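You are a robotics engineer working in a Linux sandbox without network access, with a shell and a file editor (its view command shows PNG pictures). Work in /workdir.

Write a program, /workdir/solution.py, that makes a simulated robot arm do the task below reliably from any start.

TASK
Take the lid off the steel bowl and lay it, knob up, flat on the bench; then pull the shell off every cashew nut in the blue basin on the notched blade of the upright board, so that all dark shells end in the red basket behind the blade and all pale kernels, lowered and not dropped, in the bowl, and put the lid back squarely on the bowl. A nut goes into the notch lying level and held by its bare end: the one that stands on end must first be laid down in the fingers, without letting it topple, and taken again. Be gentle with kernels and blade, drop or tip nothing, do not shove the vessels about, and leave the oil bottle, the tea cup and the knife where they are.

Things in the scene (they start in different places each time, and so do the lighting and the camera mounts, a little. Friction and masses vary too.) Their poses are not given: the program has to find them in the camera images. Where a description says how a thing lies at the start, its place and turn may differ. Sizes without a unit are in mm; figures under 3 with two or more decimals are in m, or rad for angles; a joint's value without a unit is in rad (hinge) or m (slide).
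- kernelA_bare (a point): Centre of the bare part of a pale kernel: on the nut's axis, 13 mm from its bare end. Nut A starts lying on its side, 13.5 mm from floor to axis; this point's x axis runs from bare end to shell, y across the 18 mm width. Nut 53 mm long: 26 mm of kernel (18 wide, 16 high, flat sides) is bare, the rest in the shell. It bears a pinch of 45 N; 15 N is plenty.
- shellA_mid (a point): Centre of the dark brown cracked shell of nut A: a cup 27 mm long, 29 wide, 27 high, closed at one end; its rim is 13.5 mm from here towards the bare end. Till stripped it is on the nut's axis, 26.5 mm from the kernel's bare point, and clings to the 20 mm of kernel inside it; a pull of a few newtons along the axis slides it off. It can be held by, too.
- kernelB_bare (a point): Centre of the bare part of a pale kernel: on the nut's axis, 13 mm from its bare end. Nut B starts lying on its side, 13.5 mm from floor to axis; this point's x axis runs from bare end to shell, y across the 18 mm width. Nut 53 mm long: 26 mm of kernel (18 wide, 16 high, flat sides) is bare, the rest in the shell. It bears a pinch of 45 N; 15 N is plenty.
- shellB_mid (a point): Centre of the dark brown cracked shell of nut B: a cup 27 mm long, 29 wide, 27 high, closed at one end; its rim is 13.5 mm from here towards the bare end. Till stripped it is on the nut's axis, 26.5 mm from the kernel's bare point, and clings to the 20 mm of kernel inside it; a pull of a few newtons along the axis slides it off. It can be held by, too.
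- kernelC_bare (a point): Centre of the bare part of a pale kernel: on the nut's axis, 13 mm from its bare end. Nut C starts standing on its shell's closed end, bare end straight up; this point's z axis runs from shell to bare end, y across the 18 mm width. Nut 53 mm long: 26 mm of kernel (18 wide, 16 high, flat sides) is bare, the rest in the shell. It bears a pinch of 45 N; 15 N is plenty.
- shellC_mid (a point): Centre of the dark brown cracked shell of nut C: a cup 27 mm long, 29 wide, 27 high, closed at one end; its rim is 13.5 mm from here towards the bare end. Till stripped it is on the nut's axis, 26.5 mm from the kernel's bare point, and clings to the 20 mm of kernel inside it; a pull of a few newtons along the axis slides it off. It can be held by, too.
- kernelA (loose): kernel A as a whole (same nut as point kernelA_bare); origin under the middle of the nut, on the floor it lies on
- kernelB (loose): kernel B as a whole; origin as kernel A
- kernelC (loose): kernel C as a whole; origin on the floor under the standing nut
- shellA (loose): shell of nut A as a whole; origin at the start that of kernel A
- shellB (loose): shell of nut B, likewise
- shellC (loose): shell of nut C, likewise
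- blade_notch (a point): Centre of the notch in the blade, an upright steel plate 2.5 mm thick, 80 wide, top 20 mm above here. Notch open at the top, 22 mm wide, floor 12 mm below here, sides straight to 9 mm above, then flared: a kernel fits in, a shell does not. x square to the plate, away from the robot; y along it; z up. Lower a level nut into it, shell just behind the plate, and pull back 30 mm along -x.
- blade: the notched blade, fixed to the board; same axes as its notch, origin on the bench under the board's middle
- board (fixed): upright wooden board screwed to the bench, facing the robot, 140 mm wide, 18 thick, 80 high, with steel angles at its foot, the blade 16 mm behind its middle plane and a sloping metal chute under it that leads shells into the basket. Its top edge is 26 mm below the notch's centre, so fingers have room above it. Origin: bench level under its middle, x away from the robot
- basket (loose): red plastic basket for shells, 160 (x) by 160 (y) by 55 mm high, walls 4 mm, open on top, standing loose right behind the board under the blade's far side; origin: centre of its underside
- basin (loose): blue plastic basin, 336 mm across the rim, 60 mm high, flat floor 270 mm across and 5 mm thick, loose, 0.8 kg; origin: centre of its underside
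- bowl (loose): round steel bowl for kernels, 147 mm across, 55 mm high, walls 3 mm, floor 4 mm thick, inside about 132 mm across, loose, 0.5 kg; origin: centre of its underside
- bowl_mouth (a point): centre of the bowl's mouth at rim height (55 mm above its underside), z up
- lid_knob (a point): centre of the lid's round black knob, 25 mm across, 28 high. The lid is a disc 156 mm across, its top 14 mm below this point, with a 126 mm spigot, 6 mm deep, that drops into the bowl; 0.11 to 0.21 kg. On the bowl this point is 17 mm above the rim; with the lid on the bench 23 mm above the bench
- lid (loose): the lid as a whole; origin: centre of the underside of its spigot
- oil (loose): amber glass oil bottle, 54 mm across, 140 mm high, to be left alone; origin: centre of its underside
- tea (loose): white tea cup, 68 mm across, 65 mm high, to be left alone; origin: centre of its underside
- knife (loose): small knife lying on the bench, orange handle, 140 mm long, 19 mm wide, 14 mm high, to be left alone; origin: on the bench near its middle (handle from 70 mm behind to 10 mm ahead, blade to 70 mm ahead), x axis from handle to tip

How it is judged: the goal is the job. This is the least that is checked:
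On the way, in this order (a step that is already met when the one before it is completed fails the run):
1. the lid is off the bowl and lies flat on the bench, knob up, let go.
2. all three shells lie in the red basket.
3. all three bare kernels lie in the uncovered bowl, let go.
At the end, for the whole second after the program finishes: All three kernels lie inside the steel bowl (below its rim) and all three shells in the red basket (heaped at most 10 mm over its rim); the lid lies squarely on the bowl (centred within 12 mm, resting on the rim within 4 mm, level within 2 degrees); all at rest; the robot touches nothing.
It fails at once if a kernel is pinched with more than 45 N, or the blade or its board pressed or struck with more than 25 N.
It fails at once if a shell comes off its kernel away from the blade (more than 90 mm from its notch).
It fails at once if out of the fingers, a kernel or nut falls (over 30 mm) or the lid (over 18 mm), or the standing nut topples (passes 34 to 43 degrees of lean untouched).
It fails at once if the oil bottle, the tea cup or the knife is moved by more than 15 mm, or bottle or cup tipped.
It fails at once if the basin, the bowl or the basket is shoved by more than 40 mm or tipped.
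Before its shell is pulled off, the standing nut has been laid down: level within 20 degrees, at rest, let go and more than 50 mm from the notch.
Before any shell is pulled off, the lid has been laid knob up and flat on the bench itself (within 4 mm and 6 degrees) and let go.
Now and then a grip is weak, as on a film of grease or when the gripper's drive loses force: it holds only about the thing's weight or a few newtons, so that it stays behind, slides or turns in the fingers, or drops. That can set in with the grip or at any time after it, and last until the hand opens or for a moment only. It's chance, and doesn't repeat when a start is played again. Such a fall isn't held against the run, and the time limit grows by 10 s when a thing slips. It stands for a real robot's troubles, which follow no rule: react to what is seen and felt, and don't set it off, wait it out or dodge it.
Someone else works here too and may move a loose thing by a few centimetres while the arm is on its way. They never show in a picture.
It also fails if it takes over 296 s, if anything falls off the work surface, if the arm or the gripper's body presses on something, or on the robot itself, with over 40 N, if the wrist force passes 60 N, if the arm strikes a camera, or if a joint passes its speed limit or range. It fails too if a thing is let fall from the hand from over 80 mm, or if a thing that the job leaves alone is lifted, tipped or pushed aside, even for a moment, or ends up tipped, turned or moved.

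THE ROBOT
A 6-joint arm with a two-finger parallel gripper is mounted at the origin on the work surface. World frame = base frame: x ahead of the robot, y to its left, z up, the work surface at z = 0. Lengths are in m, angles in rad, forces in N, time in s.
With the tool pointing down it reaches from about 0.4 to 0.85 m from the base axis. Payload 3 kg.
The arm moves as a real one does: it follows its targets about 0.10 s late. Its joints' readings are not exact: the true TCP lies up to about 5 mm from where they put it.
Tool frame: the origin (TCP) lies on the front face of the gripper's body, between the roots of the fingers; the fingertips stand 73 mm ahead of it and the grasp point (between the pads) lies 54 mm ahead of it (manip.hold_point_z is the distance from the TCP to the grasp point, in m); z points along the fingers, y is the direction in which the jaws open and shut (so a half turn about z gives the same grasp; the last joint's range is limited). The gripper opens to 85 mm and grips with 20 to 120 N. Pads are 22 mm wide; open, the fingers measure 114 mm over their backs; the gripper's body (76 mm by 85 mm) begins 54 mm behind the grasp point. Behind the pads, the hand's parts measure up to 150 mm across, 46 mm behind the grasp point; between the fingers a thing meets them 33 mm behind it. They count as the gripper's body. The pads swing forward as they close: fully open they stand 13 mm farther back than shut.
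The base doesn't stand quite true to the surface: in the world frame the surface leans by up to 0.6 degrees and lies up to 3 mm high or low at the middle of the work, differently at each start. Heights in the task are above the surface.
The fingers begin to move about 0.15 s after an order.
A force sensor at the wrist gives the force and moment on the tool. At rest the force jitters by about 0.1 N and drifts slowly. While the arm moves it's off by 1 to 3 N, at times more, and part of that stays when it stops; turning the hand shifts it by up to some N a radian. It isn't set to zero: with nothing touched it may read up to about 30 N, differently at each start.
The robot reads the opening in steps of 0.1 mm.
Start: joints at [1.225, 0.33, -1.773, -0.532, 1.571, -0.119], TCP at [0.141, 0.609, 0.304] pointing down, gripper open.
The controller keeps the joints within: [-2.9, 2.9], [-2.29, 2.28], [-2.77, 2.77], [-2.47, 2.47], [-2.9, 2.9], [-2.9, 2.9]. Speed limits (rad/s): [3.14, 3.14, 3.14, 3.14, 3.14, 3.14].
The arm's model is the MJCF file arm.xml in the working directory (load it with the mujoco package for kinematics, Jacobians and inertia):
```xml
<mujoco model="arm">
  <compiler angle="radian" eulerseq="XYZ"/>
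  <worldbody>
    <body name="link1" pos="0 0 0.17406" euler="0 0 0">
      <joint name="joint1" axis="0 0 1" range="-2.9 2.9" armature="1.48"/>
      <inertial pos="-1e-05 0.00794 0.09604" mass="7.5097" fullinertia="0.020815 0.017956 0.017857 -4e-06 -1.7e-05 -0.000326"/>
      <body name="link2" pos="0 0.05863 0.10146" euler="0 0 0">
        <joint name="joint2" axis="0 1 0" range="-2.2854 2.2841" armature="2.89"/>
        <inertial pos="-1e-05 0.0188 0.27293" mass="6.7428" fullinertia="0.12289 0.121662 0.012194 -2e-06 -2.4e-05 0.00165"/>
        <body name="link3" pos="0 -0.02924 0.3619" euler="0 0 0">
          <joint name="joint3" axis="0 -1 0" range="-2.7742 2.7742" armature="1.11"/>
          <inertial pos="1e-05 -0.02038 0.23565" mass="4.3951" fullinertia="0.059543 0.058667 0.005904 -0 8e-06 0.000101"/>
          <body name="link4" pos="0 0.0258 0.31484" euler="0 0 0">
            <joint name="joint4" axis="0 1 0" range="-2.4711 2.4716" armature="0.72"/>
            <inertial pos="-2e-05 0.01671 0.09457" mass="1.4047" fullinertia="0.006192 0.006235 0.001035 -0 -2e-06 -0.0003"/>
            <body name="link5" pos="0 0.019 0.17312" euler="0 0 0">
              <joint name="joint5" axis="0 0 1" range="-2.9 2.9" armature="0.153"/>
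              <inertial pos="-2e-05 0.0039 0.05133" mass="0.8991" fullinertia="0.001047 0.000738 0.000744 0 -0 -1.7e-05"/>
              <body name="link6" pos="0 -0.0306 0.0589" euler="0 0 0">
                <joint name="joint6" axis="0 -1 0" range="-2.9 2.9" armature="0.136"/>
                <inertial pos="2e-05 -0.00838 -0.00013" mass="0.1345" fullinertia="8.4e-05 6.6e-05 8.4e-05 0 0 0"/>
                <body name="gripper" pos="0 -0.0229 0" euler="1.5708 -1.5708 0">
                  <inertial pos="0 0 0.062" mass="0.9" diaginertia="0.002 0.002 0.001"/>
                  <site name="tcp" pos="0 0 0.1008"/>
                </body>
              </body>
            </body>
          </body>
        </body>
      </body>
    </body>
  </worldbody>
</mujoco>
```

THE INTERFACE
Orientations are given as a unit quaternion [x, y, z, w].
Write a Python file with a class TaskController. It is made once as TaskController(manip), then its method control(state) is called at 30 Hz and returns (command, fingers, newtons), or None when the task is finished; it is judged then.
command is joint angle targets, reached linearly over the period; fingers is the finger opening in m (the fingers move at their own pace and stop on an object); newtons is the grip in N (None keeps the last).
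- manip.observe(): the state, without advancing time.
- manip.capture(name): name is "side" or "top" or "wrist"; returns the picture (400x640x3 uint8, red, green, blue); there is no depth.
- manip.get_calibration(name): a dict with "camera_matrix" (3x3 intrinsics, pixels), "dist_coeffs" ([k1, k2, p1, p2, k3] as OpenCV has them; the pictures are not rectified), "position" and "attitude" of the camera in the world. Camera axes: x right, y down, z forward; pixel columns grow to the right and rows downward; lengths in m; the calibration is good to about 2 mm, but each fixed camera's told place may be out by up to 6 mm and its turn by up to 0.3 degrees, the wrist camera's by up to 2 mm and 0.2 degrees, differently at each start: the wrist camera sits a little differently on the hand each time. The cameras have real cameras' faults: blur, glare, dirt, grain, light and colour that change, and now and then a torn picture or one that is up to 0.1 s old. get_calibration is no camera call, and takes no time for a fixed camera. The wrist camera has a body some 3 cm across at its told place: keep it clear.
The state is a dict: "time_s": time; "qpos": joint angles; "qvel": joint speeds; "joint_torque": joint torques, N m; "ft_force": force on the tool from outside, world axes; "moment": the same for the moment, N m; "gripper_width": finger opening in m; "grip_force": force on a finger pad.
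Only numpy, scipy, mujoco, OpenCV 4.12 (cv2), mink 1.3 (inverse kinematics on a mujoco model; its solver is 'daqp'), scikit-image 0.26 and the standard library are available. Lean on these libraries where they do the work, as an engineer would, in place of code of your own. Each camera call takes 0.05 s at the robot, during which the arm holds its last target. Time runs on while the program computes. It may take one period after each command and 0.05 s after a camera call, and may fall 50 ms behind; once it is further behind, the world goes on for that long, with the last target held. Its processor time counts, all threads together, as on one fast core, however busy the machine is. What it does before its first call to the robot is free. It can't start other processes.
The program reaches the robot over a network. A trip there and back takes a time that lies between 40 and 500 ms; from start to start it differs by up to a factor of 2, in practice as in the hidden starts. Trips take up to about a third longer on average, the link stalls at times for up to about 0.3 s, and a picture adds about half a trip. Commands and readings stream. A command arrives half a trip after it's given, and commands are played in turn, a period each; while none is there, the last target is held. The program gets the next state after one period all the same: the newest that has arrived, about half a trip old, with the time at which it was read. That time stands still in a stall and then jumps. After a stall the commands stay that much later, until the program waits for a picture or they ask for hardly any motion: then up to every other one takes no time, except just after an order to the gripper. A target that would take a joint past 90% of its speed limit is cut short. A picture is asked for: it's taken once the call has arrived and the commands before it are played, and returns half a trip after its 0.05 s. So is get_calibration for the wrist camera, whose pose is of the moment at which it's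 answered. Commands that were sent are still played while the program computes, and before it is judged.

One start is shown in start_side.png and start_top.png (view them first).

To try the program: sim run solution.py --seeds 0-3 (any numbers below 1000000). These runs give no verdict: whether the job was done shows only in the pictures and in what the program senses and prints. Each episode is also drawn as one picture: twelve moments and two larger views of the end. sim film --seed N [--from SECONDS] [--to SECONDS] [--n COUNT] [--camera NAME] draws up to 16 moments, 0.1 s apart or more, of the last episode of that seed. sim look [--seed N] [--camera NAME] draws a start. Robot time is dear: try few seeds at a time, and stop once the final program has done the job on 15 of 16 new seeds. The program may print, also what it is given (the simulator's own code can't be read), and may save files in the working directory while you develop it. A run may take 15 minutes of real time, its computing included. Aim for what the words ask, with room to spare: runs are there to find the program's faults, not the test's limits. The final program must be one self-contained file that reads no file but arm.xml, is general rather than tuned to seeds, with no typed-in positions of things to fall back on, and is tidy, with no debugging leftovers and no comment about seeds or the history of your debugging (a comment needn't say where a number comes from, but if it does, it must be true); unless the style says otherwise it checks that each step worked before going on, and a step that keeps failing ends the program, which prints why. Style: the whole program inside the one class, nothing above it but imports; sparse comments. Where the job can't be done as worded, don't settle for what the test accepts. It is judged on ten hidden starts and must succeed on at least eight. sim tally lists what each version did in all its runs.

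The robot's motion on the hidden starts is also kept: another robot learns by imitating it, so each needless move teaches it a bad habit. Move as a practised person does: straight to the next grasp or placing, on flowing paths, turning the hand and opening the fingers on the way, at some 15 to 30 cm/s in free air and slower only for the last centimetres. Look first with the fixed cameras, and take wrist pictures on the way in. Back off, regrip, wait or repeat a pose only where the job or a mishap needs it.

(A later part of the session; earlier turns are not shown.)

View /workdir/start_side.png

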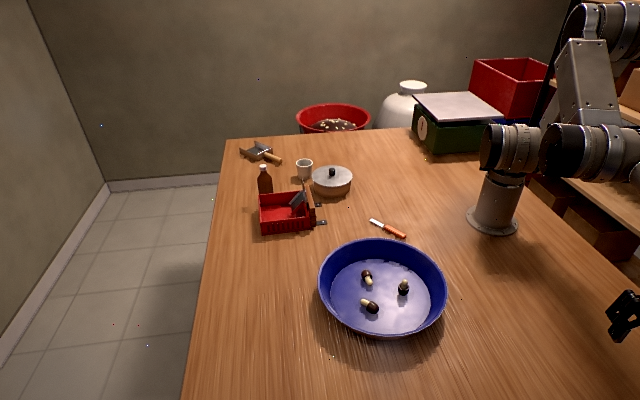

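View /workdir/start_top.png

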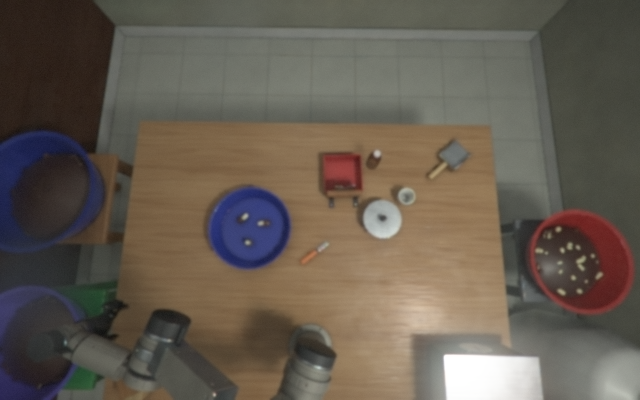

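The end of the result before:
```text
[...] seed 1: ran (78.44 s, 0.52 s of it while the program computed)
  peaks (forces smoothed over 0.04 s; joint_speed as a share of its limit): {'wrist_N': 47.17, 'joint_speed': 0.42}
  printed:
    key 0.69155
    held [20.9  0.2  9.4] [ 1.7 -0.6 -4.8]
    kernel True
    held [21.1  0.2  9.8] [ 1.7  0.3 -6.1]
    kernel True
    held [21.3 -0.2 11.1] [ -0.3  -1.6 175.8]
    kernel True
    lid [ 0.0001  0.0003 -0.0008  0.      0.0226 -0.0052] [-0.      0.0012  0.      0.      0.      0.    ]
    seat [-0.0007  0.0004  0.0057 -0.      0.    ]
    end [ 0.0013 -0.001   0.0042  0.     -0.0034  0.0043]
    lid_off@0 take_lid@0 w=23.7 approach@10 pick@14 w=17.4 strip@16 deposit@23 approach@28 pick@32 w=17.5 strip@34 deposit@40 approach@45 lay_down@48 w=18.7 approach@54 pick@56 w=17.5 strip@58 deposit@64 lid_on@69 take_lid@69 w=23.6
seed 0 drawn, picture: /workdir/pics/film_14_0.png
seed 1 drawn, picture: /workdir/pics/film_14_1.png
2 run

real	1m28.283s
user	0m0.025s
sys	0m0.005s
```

```bash
cd /workdir; python dev/show.py 0.69155
```

View /workdir/d/v.png

View /workdir/d/p.png

View /workdir/pics/film_14_1.png

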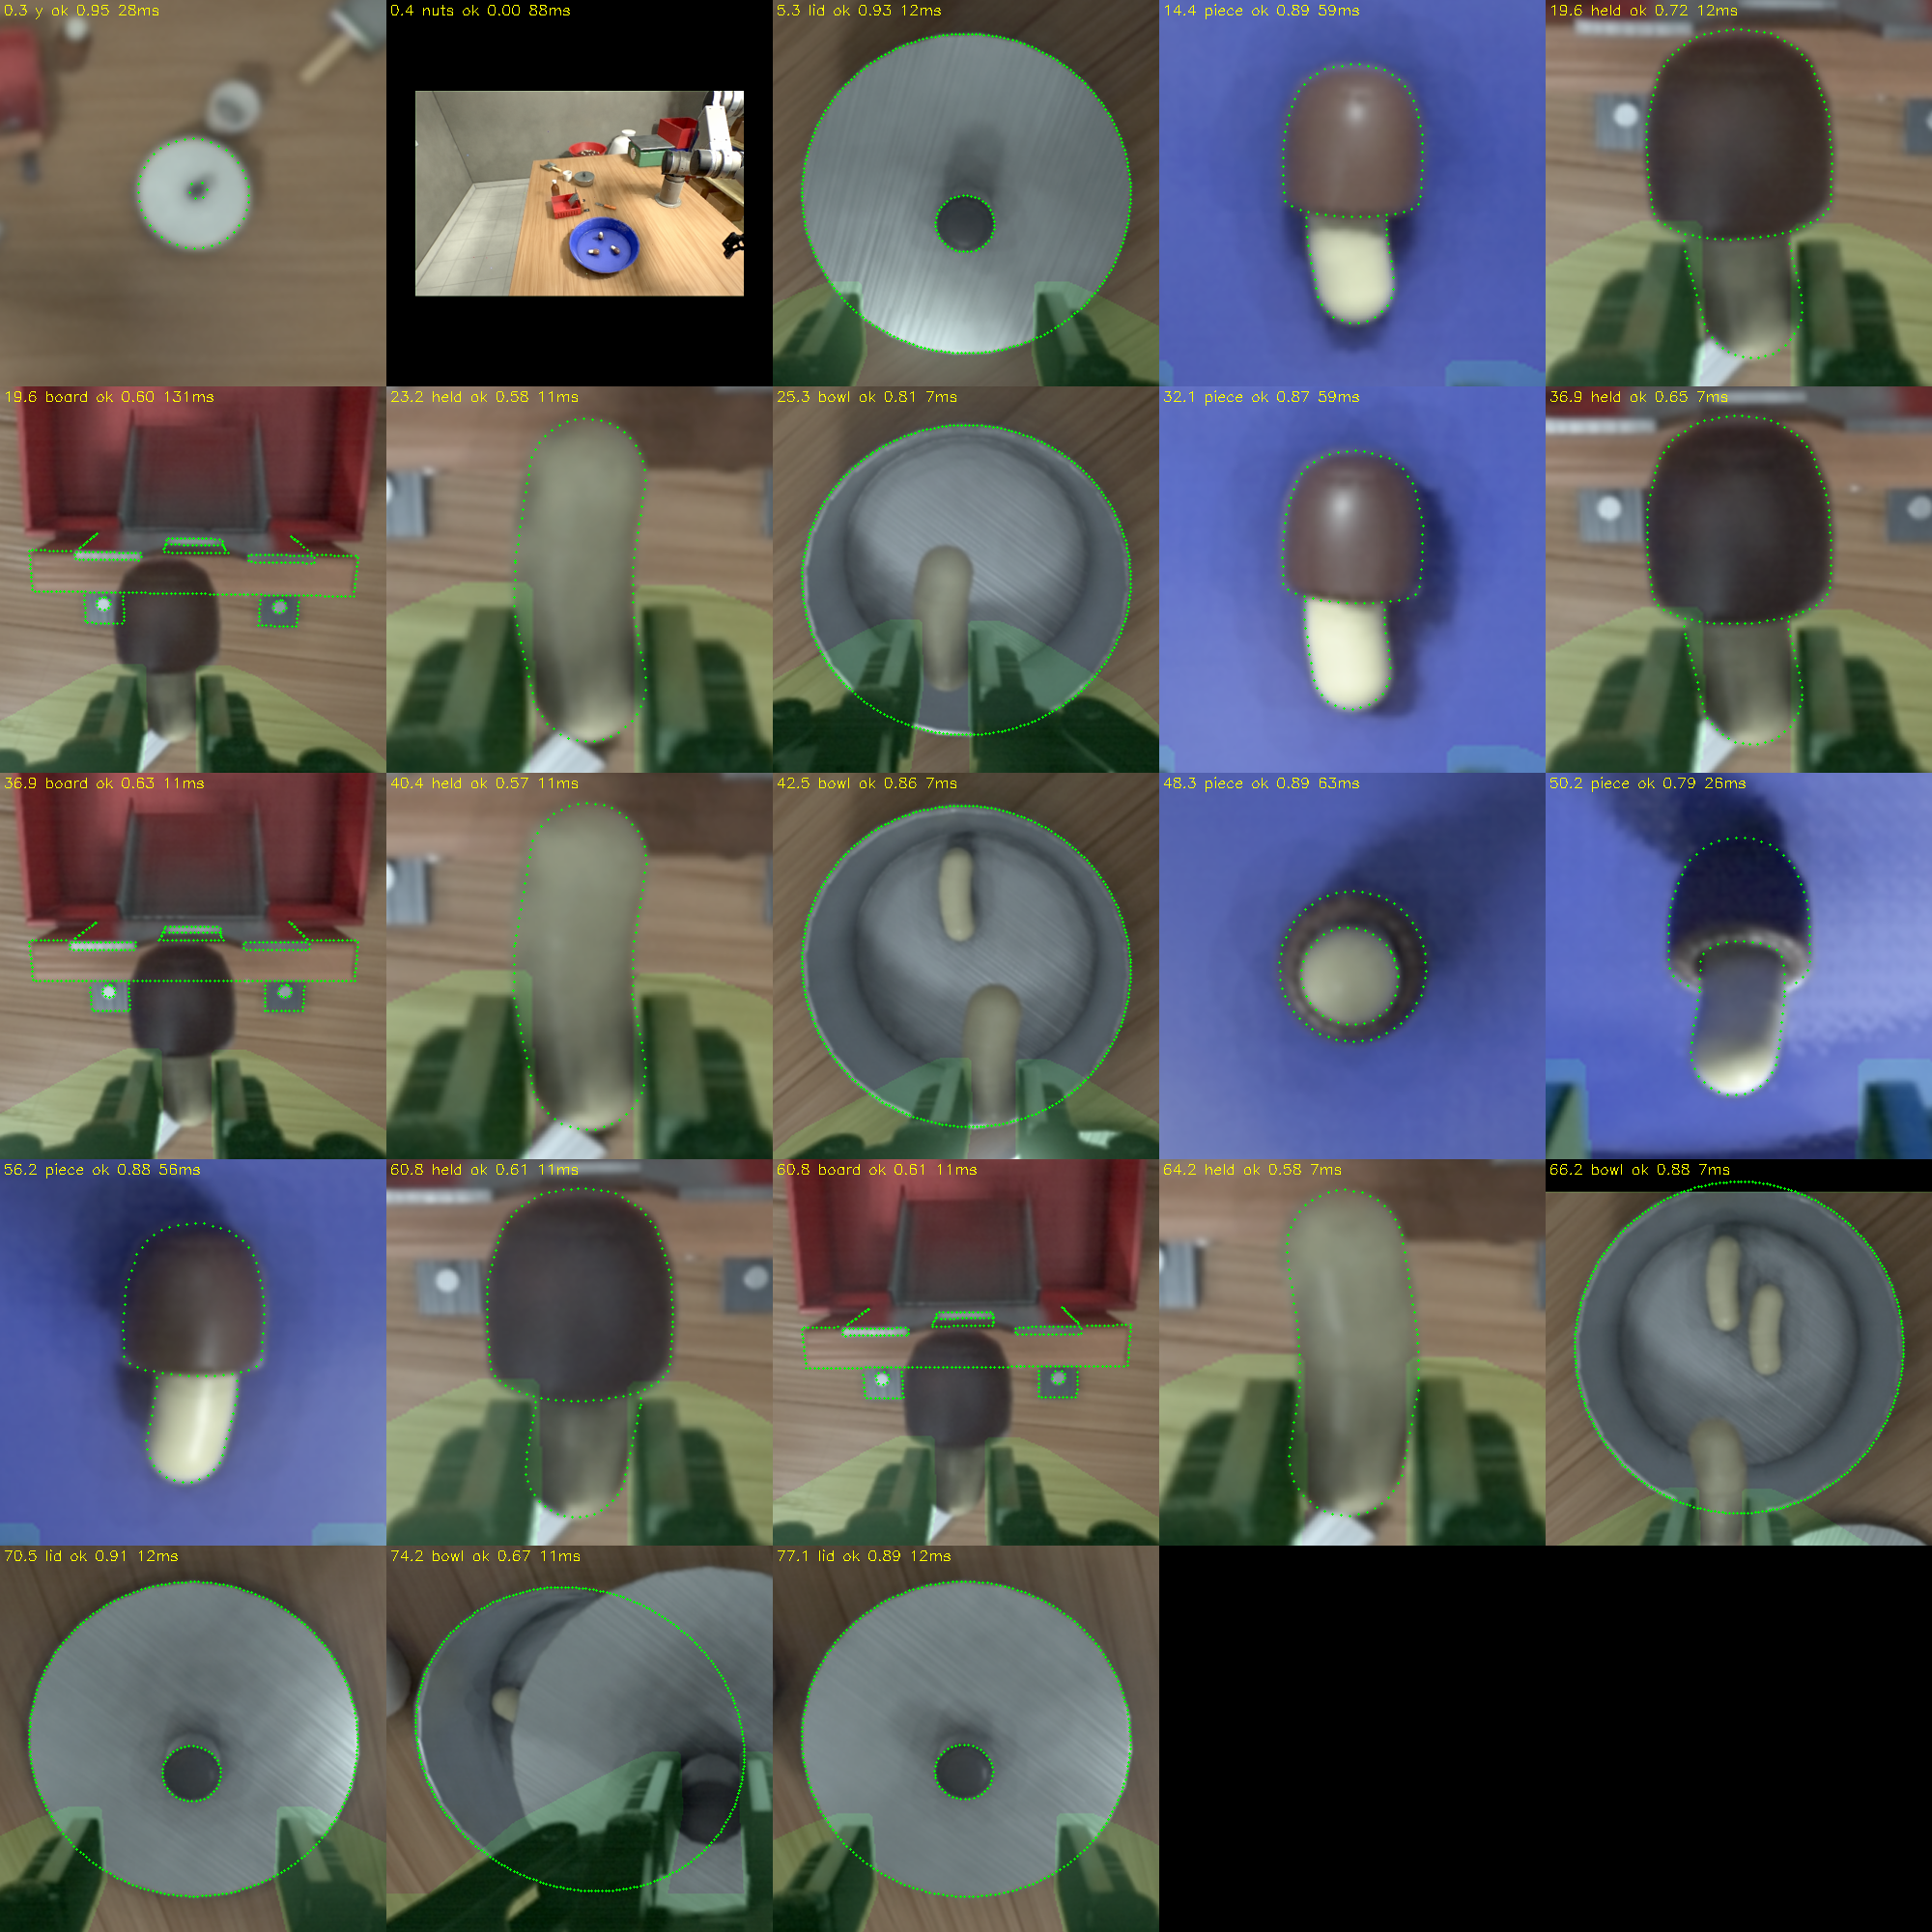

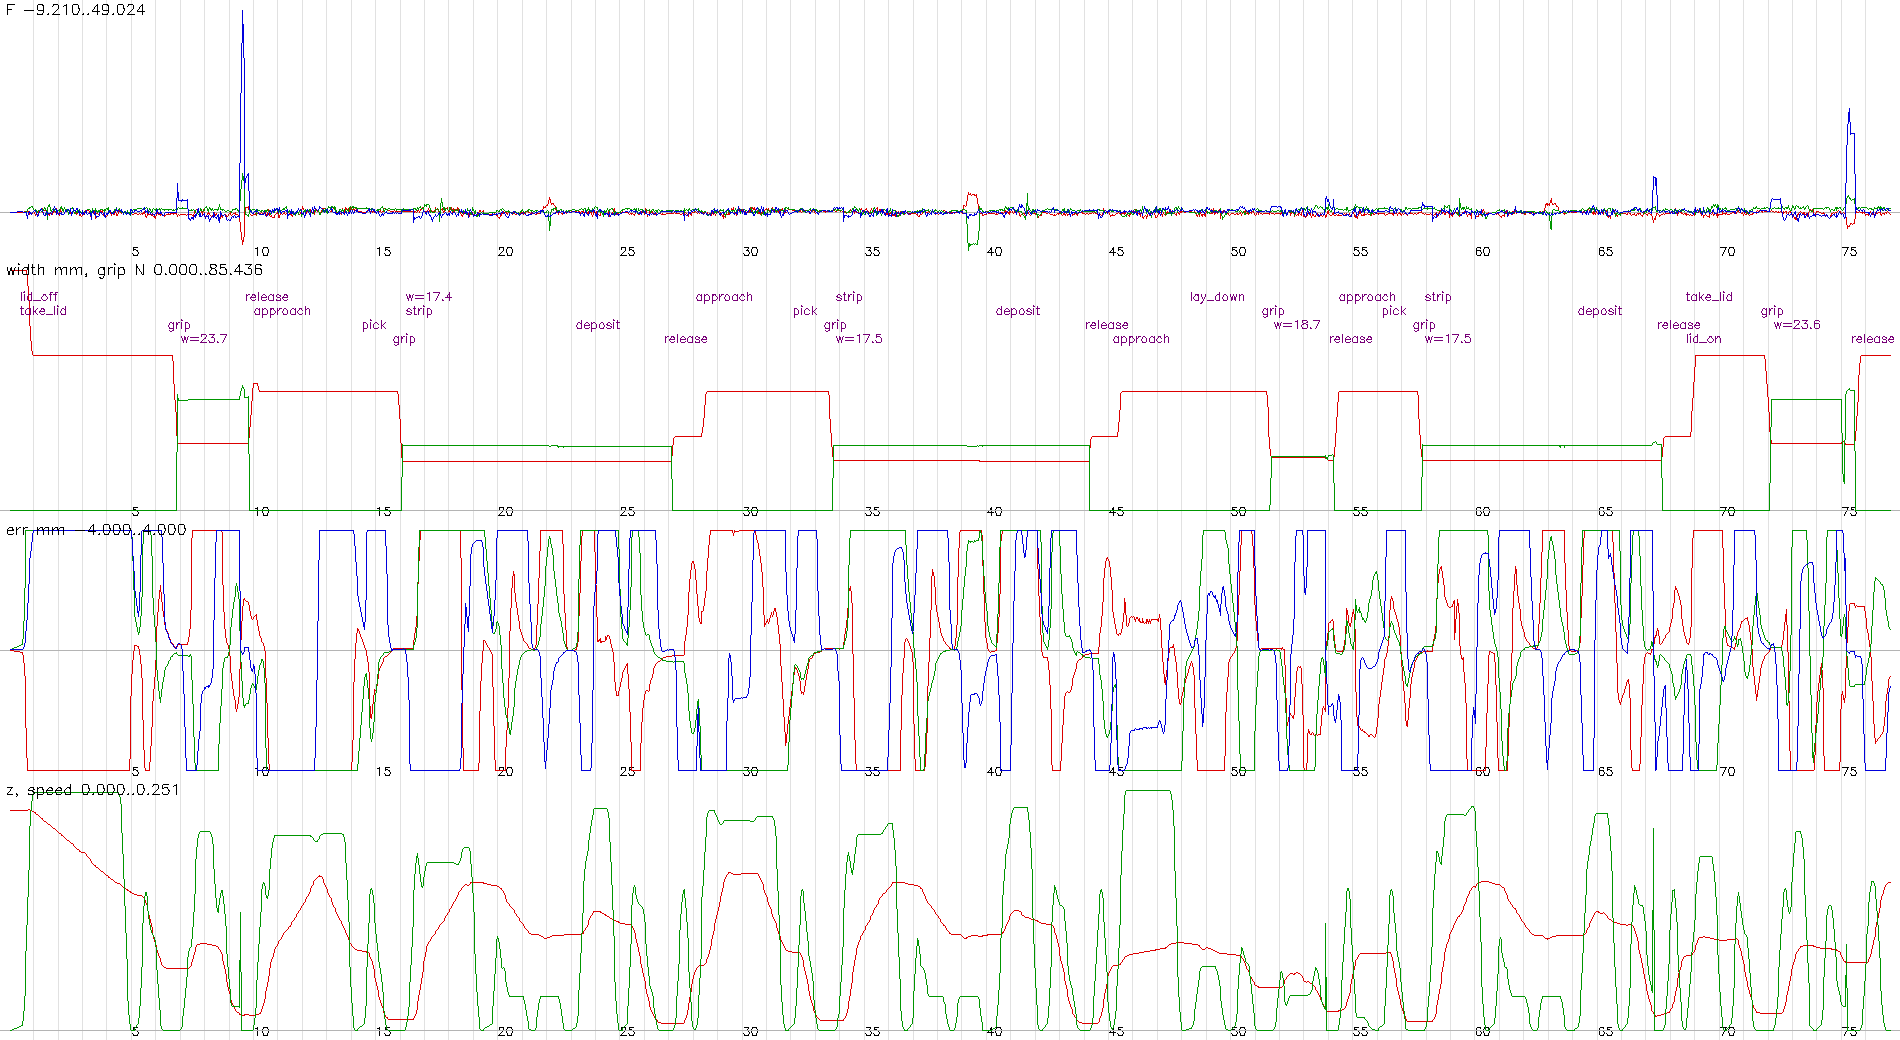

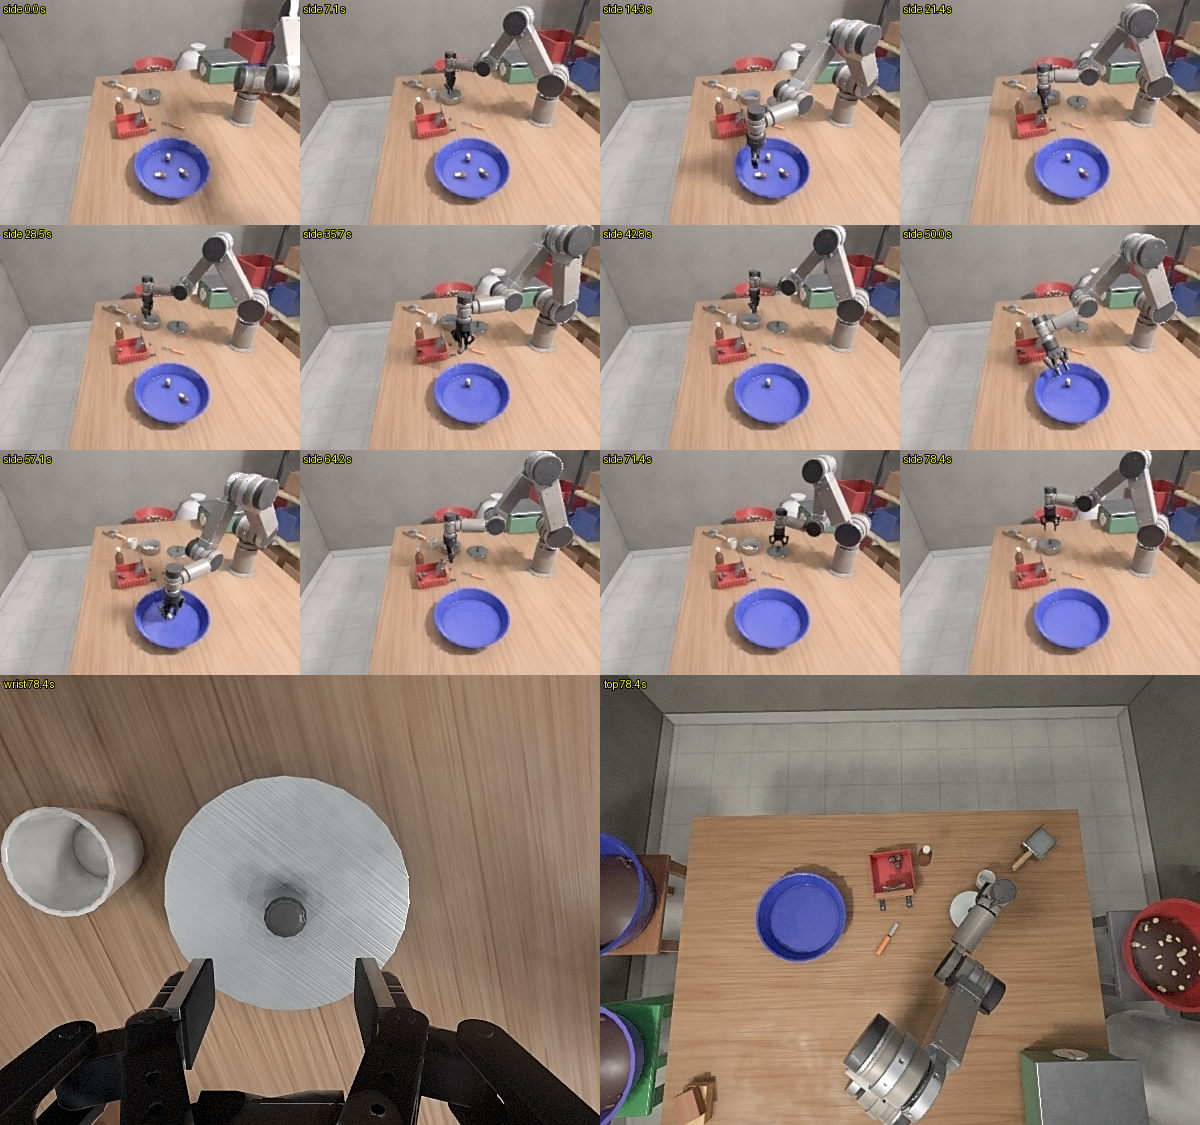

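```bash
cd /workdir; cat > dev/t2.py <<'E'
from show import *
L,c=load(sys.argv[1]); A=np.array(L['log']); t=A[:,0]
def seg(t0,t1,step=1):
    for a in A[(t>t0)&(t<t1)][::step]:
        print('%.2f'%a[0],'cmd',(a[7:13]-A[t>t0][0][7:13])[[0,1,2,3,5]]*1000,'q',(a[1:7]-A[t>t0][0][7:13])[[0,1,2,3,5]]*1000,'F',a[13:16]-A[t>t0][0][13:16],'tip',c.forward(a[1:7])[0]*1000,'z*',round(a[20]*1000,1))
seg(38.4,40.3,2);print();seg(8.7,9.8)
E
python dev/t2.py 0.69155; python dev/show.py 0.68586
```

View /workdir/d/v.png

View /workdir/d/p.png

```text
38.43 cmd [0. 0. 0. 0. 0.] q [ 0.01 -8.63  2.1  10.59  0.01] F [0. 0. 0.] tip [596.28 -32.89 103.56] z* 100.0
38.51 cmd [-0.    0.15 -0.03 -0.18 -0.  ] q [ 0.01 -3.64  0.92  4.58  0.02] F [ 0.1   0.09 -0.25] tip [596.21 -32.88 101.51] z* 100.0
38.57 cmd [-0.    0.15 -0.03 -0.18 -0.  ] q [ 0.01 -1.26  0.39  1.75  0.01] F [ 0.14  0.16 -0.21] tip [596.18 -32.88 100.54] z* 100.0
38.63 cmd [-0.    0.15 -0.03 -0.18 -0.  ] q [ 0.01 -0.09  0.13  0.29  0.01] F [ 0.09  0.39 -0.12] tip [596.18 -32.87 100.08] z* 100.0
38.70 cmd [-0.01  0.09 -0.13 -0.23 -0.01] q [-0.01  0.19  0.06 -0.15  0.01] F [-0.01  0.35  0.16] tip [596.19 -32.89  99.99] z* 100.0
38.77 cmd [-0.24 -0.71 -1.77 -1.06 -0.24] q [ 0.02  0.2   0.05 -0.23  0.01] F [0.1  0.38 0.29] tip [596.2  -32.88 100.  ] z* 100.0
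38.83 cmd [-0.94 -3.13 -6.69 -3.56 -0.94] q [ 0.01  0.2   0.02 -0.25  0.01] F [0.15 0.37 0.18] tip [596.2  -32.88  99.99] z* 100.0
38.90 cmd [ -2.    -6.82 -14.2   -7.38  -2.  ] q [-0.01  0.19 -0.39 -0.24  0.02] F [ 0.11  0.26 -0.07] tip [596.   -32.85  99.82] z* 100.0
38.97 cmd [ -3.16 -10.79 -22.26 -11.48  -3.16] q [ 0.    0.19 -2.63 -1.24  0.01] F [0.27 0.14 0.34] tip [595.14 -32.69  99.14] z* 100.0
39.03 cmd [ -4.32 -14.75 -30.31 -15.56  -4.32] q [ 0.01  0.19 -7.64 -4.42  0.02] F [-0.12  0.76  0.37] tip [593.45 -32.38  97.84] z* 100.0
39.11 cmd [ -5.5  -18.7  -38.33 -19.64  -5.5 ] q [  0.01  -0.86 -15.8   -8.45   0.01] F [ 1.77  0.62 -0.1 ] tip [590.6  -31.86  96.08] z* 100.0
39.17 cmd [ -6.68 -22.64 -46.34 -23.7   -6.68] q [  0.01  -5.18 -23.71 -12.46   0.03] F [ 1.89  0.47 -0.14] tip [588.43 -31.47  96.34] z* 100.0
39.23 cmd [ -7.87 -26.57 -54.33 -27.75  -7.87] q [ -0.07  -9.82 -30.62 -16.16   0.05] F [ 3.72 -5.64 -1.08] tip [586.73 -31.26  97.13] z* 100.0
39.30 cmd [ -9.07 -30.5  -62.29 -31.79  -9.07] q [ -0.45 -15.02 -38.23 -20.73  -0.32] F [ 4.52 -7.67 -0.47] tip [584.94 -31.29  98.14] z* 100.0
39.37 cmd [-10.29 -34.42 -70.24 -35.82 -10.29] q [ -1.59 -19.4  -46.14 -24.81  -2.22] F [ 4.79 -7.98 -0.49] tip [582.75 -31.56  98.45] z* 100.0
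39.43 cmd [-11.51 -38.33 -78.17 -39.84 -11.51] q [ -2.76 -23.45 -54.15 -28.81  -3.22] F [ 4.55 -7.88 -0.56] tip [580.43 -31.82  98.5 ] z* 100.0
39.50 cmd [-12.74 -42.23 -86.08 -43.85 -12.74] q [ -3.93 -27.4  -62.12 -32.85  -4.4 ] F [ 4.22 -7.76 -0.58] tip [578.12 -32.08  98.52] z* 100.0
39.57 cmd [-13.98 -46.12 -93.97 -47.84 -13.98] q [ -5.13 -31.34 -70.08 -36.86  -5.57] F [ 4.36 -7.54 -0.32] tip [575.79 -32.34  98.52] z* 100.0
39.63 cmd [ -15.23  -50.01 -101.84  -51.83  -15.23] q [ -6.33 -35.27 -78.08 -40.83  -6.78] F [ 3.01 -7.88  0.21] tip [573.43 -32.6   98.5 ] z* 100.0
39.71 cmd [ -16.42  -53.66 -109.22  -55.56  -16.42] q [ -7.49 -39.65 -87.23 -45.01  -8.55] F [ 0.84 -3.13  0.05] tip [570.65 -32.7   98.34] z* 100.0
39.77 cmd [ -17.24  -56.17 -114.29  -58.12  -17.24] q [ -8.35 -43.64 -95.51 -48.54 -10.97] F [-0.1   0.64  0.21] tip [568.07 -32.67  98.13] z* 100.0
39.83 cmd [ -17.54  -57.09 -116.17  -59.07  -17.54] q [  -9.98  -47.52 -102.42  -51.96  -12.77] F [-0.47  0.44 -0.15] tip [566.08 -33.23  98.38] z* 100.0
39.85 cmd [ -17.57  -57.19 -116.36  -59.17  -17.57] q [ -10.53  -48.62 -104.28  -52.93  -13.22] F [-0.6   0.24 -0.08] tip [565.56 -33.45  98.49] z* 100.0
39.98 cmd [ -17.57  -57.19 -116.36  -59.17  -17.57] q [ -14.23  -54.75 -114.16  -58.02  -15.79] F [-0.31 -0.13  0.31] tip [562.81 -35.02  99.22] z* 100.0
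40.03 cmd [ -17.57  -57.19 -116.36  -59.17  -17.57] q [ -15.27  -55.78 -115.38  -58.63  -16.29] F [0.32 0.03 0.06] tip [562.49 -35.55  99.45] z* 100.0
40.11 cmd [ -17.57  -57.19 -116.36  -59.17  -17.57] q [ -16.21  -56.48 -116.13  -59.03  -16.74] F [-0.22  0.09  0.1 ] tip [562.3  -36.05  99.65] z* 100.0
40.17 cmd [ -17.57  -57.19 -116.36  -59.17  -17.57] q [ -16.76  -56.8  -116.4   -59.18  -16.98] F [-0.1   0.36  0.34] tip [562.24 -36.35  99.75] z* 100.0
40.23 cmd [ -17.61  -57.24 -116.38  -59.14  -17.61] q [ -17.04  -56.94 -116.41  -59.19  -17.11] F [-0.14  0.45  0.38] tip [562.25 -36.51  99.83] z* 100.0

8.72 cmd [0. 0. 0. 0. 0.] q [   5.22 -125.92   18.8   144.36    4.89] F [0. 0. 0.] tip [ 339.77 -262.96   77.78] z* 53.1
8.74 cmd [ -0.01  25.52  -0.22 -25.74  -0.01] q [   3.64 -112.88   13.73  126.      3.35] F [ 0.47 -0.25 -0.09] tip [ 338.59 -262.65   75.05] z* 48.3
8.78 cmd [ -0.01  49.91  -0.05 -49.96  -0.01] q [  2.1  -92.76   8.54 100.46   1.86] F [ 0.49  0.03 -0.1 ] tip [ 337.47 -262.38   71.02] z* 43.7
8.81 cmd [ -0.01  72.64   0.43 -72.21  -0.01] q [  1.13 -70.2    4.91  74.13   0.93] F [ 0.7  -0.32  0.13] tip [ 336.78 -262.23   66.64] z* 39.5
8.85 cmd [ -0.01  93.26   1.13 -92.13  -0.01] q [  0.43 -39.84   2.08  40.88   0.27] F [ 0.75 -0.45  0.09] tip [ 336.33 -262.16   60.85] z* 35.6
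8.88 cmd [  -0.01  111.43    1.95 -109.48   -0.01] q [  0.16 -14.8    0.85  14.64   0.01] F [ 0.51 -0.63 -0.41] tip [ 336.16 -262.15   56.12] z* 32.2
8.91 cmd [  -0.01  126.98    2.82 -124.16   -0.01] q [ 0.04  3.88  0.35 -4.49 -0.08] F [ 0.   -0.63 -1.04] tip [ 336.09 -262.15   52.59] z* 29.3
8.94 cmd [  -0.01  139.91    3.65 -136.26   -0.01] q [ -0.04  28.14   0.16 -28.87  -0.17] F [ 0.29 -0.2  -1.18] tip [ 336.05 -262.15   48.02] z* 26.8
8.97 cmd [  -0.01  150.39    4.4  -145.99   -0.01] q [ -0.09  51.1    0.18 -51.56  -0.22] F [ 0.39 -0.31 -0.91] tip [ 335.97 -262.09   43.66] z* 24.8
9.01 cmd [  -0.01  158.77    5.05 -153.72   -0.01] q [ -0.11  72.28   0.18 -72.17  -0.23] F [ 0.78 -0.45 -1.3 ] tip [ 335.78 -261.89   39.56] z* 23.2
9.04 cmd [  -0.01  165.46    5.59 -159.87   -0.01] q [ -0.13  91.3    0.18 -90.42  -0.25] F [ 1.05 -0.46 -1.19] tip [ 335.52 -261.62   35.82] z* 22.0
9.07 cmd [  -0.01  170.95    6.06 -164.88   -0.01] q [  -0.14  107.93    0.19 -106.2    -0.25] F [ 0.66 -0.64 -0.95] tip [ 335.24 -261.31   32.52] z* 20.9
9.11 cmd [  -0.01  175.69    6.48 -169.21   -0.01] q [  -0.14  122.09    0.2  -119.53   -0.26] F [ 0.48 -0.78 -0.68] tip [ 334.96 -261.     29.68] z* 20.0
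9.14 cmd [  -0.01  180.07    6.88 -173.19   -0.01] q [  -0.15  133.91    0.21 -130.55   -0.26] F [ 0.72 -0.18 -0.29] tip [ 334.69 -260.71   27.3 ] z* 19.2
9.18 cmd [  -0.01  184.35    7.29 -177.07   -0.01] q [  -0.14  145.87    0.21 -141.77   -0.28] F [ 1.   -0.14 -0.39] tip [ 334.4  -260.39   24.89] z* 18.4
9.22 cmd [  -0.01  188.63    7.7  -180.92   -0.01] q [  -0.14  153.97    0.22 -149.65   -0.25] F [ 0.89 -0.11 -0.06] tip [ 334.25 -260.21   23.34] z* 17.6
9.25 cmd [  -0.01  192.89    8.13 -184.77   -0.01] q [  -0.14  161.04    0.21 -156.48   -0.27] F [ 1.09  0.05 -0.22] tip [ 334.1  -260.04   21.97] z* 16.7
9.28 cmd [  -0.01  197.16    8.56 -188.59   -0.01] q [  -0.14  165.8     0.21 -160.93   -0.26] F [ 0.56  0.18 -0.6 ] tip [ 333.97 -259.9    21.01] z* 15.9
9.31 cmd [  -0.01  201.41    9.01 -192.4    -0.01] q [  -0.14  171.65    0.23 -166.24   -0.26] F [ 0.75  0.26 -0.48] tip [ 333.79 -259.69   19.81] z* 15.1
9.35 cmd [  -0.01  205.66    9.47 -196.2    -0.01] q [  -0.14  178.46    1.31 -172.19   -0.25] F [ 0.55 -0.06 -0.25] tip [ 333.92 -259.84   18.55] z* 14.3
9.38 cmd [  -0.01  209.91    9.93 -199.98   -0.01] q [  -0.13  182.34    2.25 -175.66   -0.26] F [ 0.46 -0.65 -0.25] tip [ 334.12 -260.07   17.92] z* 13.5
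9.41 cmd [  -0.01  214.13   10.41 -203.72   -0.01] q [  -0.13  187.37    3.48 -180.17   -0.26] F [ 0.65  0.07 -0.46] tip [ 334.39 -260.36   17.09] z* 12.7
9.44 cmd [  -0.01  218.29   10.89 -207.4    -0.01] q [  -0.14  192.29    4.62 -184.5    -0.26] F [ 0.62 -0.31 -0.14] tip [ 334.6  -260.61   16.26] z* 11.9
9.47 cmd [  -0.13  198.83    4.88 -193.95   -0.13] q [  -0.12  196.84    5.73 -189.67   -0.26] F [-3.06  4.1  25.62] tip [ 335.   -261.05   15.77] z* 15.8
9.51 cmd [  -0.13  198.83    4.88 -193.95   -0.13] q [  -0.12  200.92    6.91 -195.9    -0.26] F [-4.16  5.46 33.74] tip [ 335.68 -261.78   15.73] z* 15.8
9.54 cmd [  -0.13  198.83    4.88 -193.95   -0.13] q [  -0.12  204.74    7.85 -201.59   -0.25] F [-6.6   8.71 49.86] tip [ 336.21 -262.38   15.63] z* 15.8
9.58 cmd [  -0.13  198.83    4.88 -193.95   -0.13] q [  -0.13  207.86    8.46 -206.85   -0.26] F [-5.29  7.77 43.08] tip [ 336.68 -262.9    15.65] z* 15.8
9.62 cmd [  -0.13  198.83    4.88 -193.95   -0.13] q [  -0.11  207.69    8.43 -206.78   -0.26] F [-4.21  6.32 33.15] tip [ 336.69 -262.91   15.7 ] z* 15.8
9.64 cmd [  -0.13  198.83    4.88 -193.95   -0.13] q [  -0.13  207.13    8.42 -206.43   -0.25] F [0.49 0.77 6.55] tip [ 336.73 -262.96   15.86] z* 15.8
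9.68 cmd [  -0.13  198.83    4.88 -193.95   -0.13] q [  -0.12  206.5     8.45 -205.24   -0.26] F [ 2.33 -1.28  8.92] tip [ 336.67 -262.89   15.85] z* 15.8
9.71 cmd [  -0.13  198.83    4.88 -193.95   -0.13] q [  -0.12  206.04    8.46 -204.4    -0.26] F [ 2.32 -1.36  9.2 ] tip [ 336.63 -262.85   15.85] z* 15.8
9.74 cmd [  -0.13  198.83    4.88 -193.95   -0.13] q [  -0.11  205.83    8.46 -204.02   -0.26] F [ 2.37 -1.52  9.97] tip [ 336.61 -262.82   15.85] z* 15.8
9.78 cmd [  -0.13  198.83    4.88 -193.95   -0.13] q [  -0.12  205.75    8.46 -203.87   -0.25] F [ 2.49 -1.63 10.04] tip [ 336.6  -262.82   15.85] z* 15.8
```

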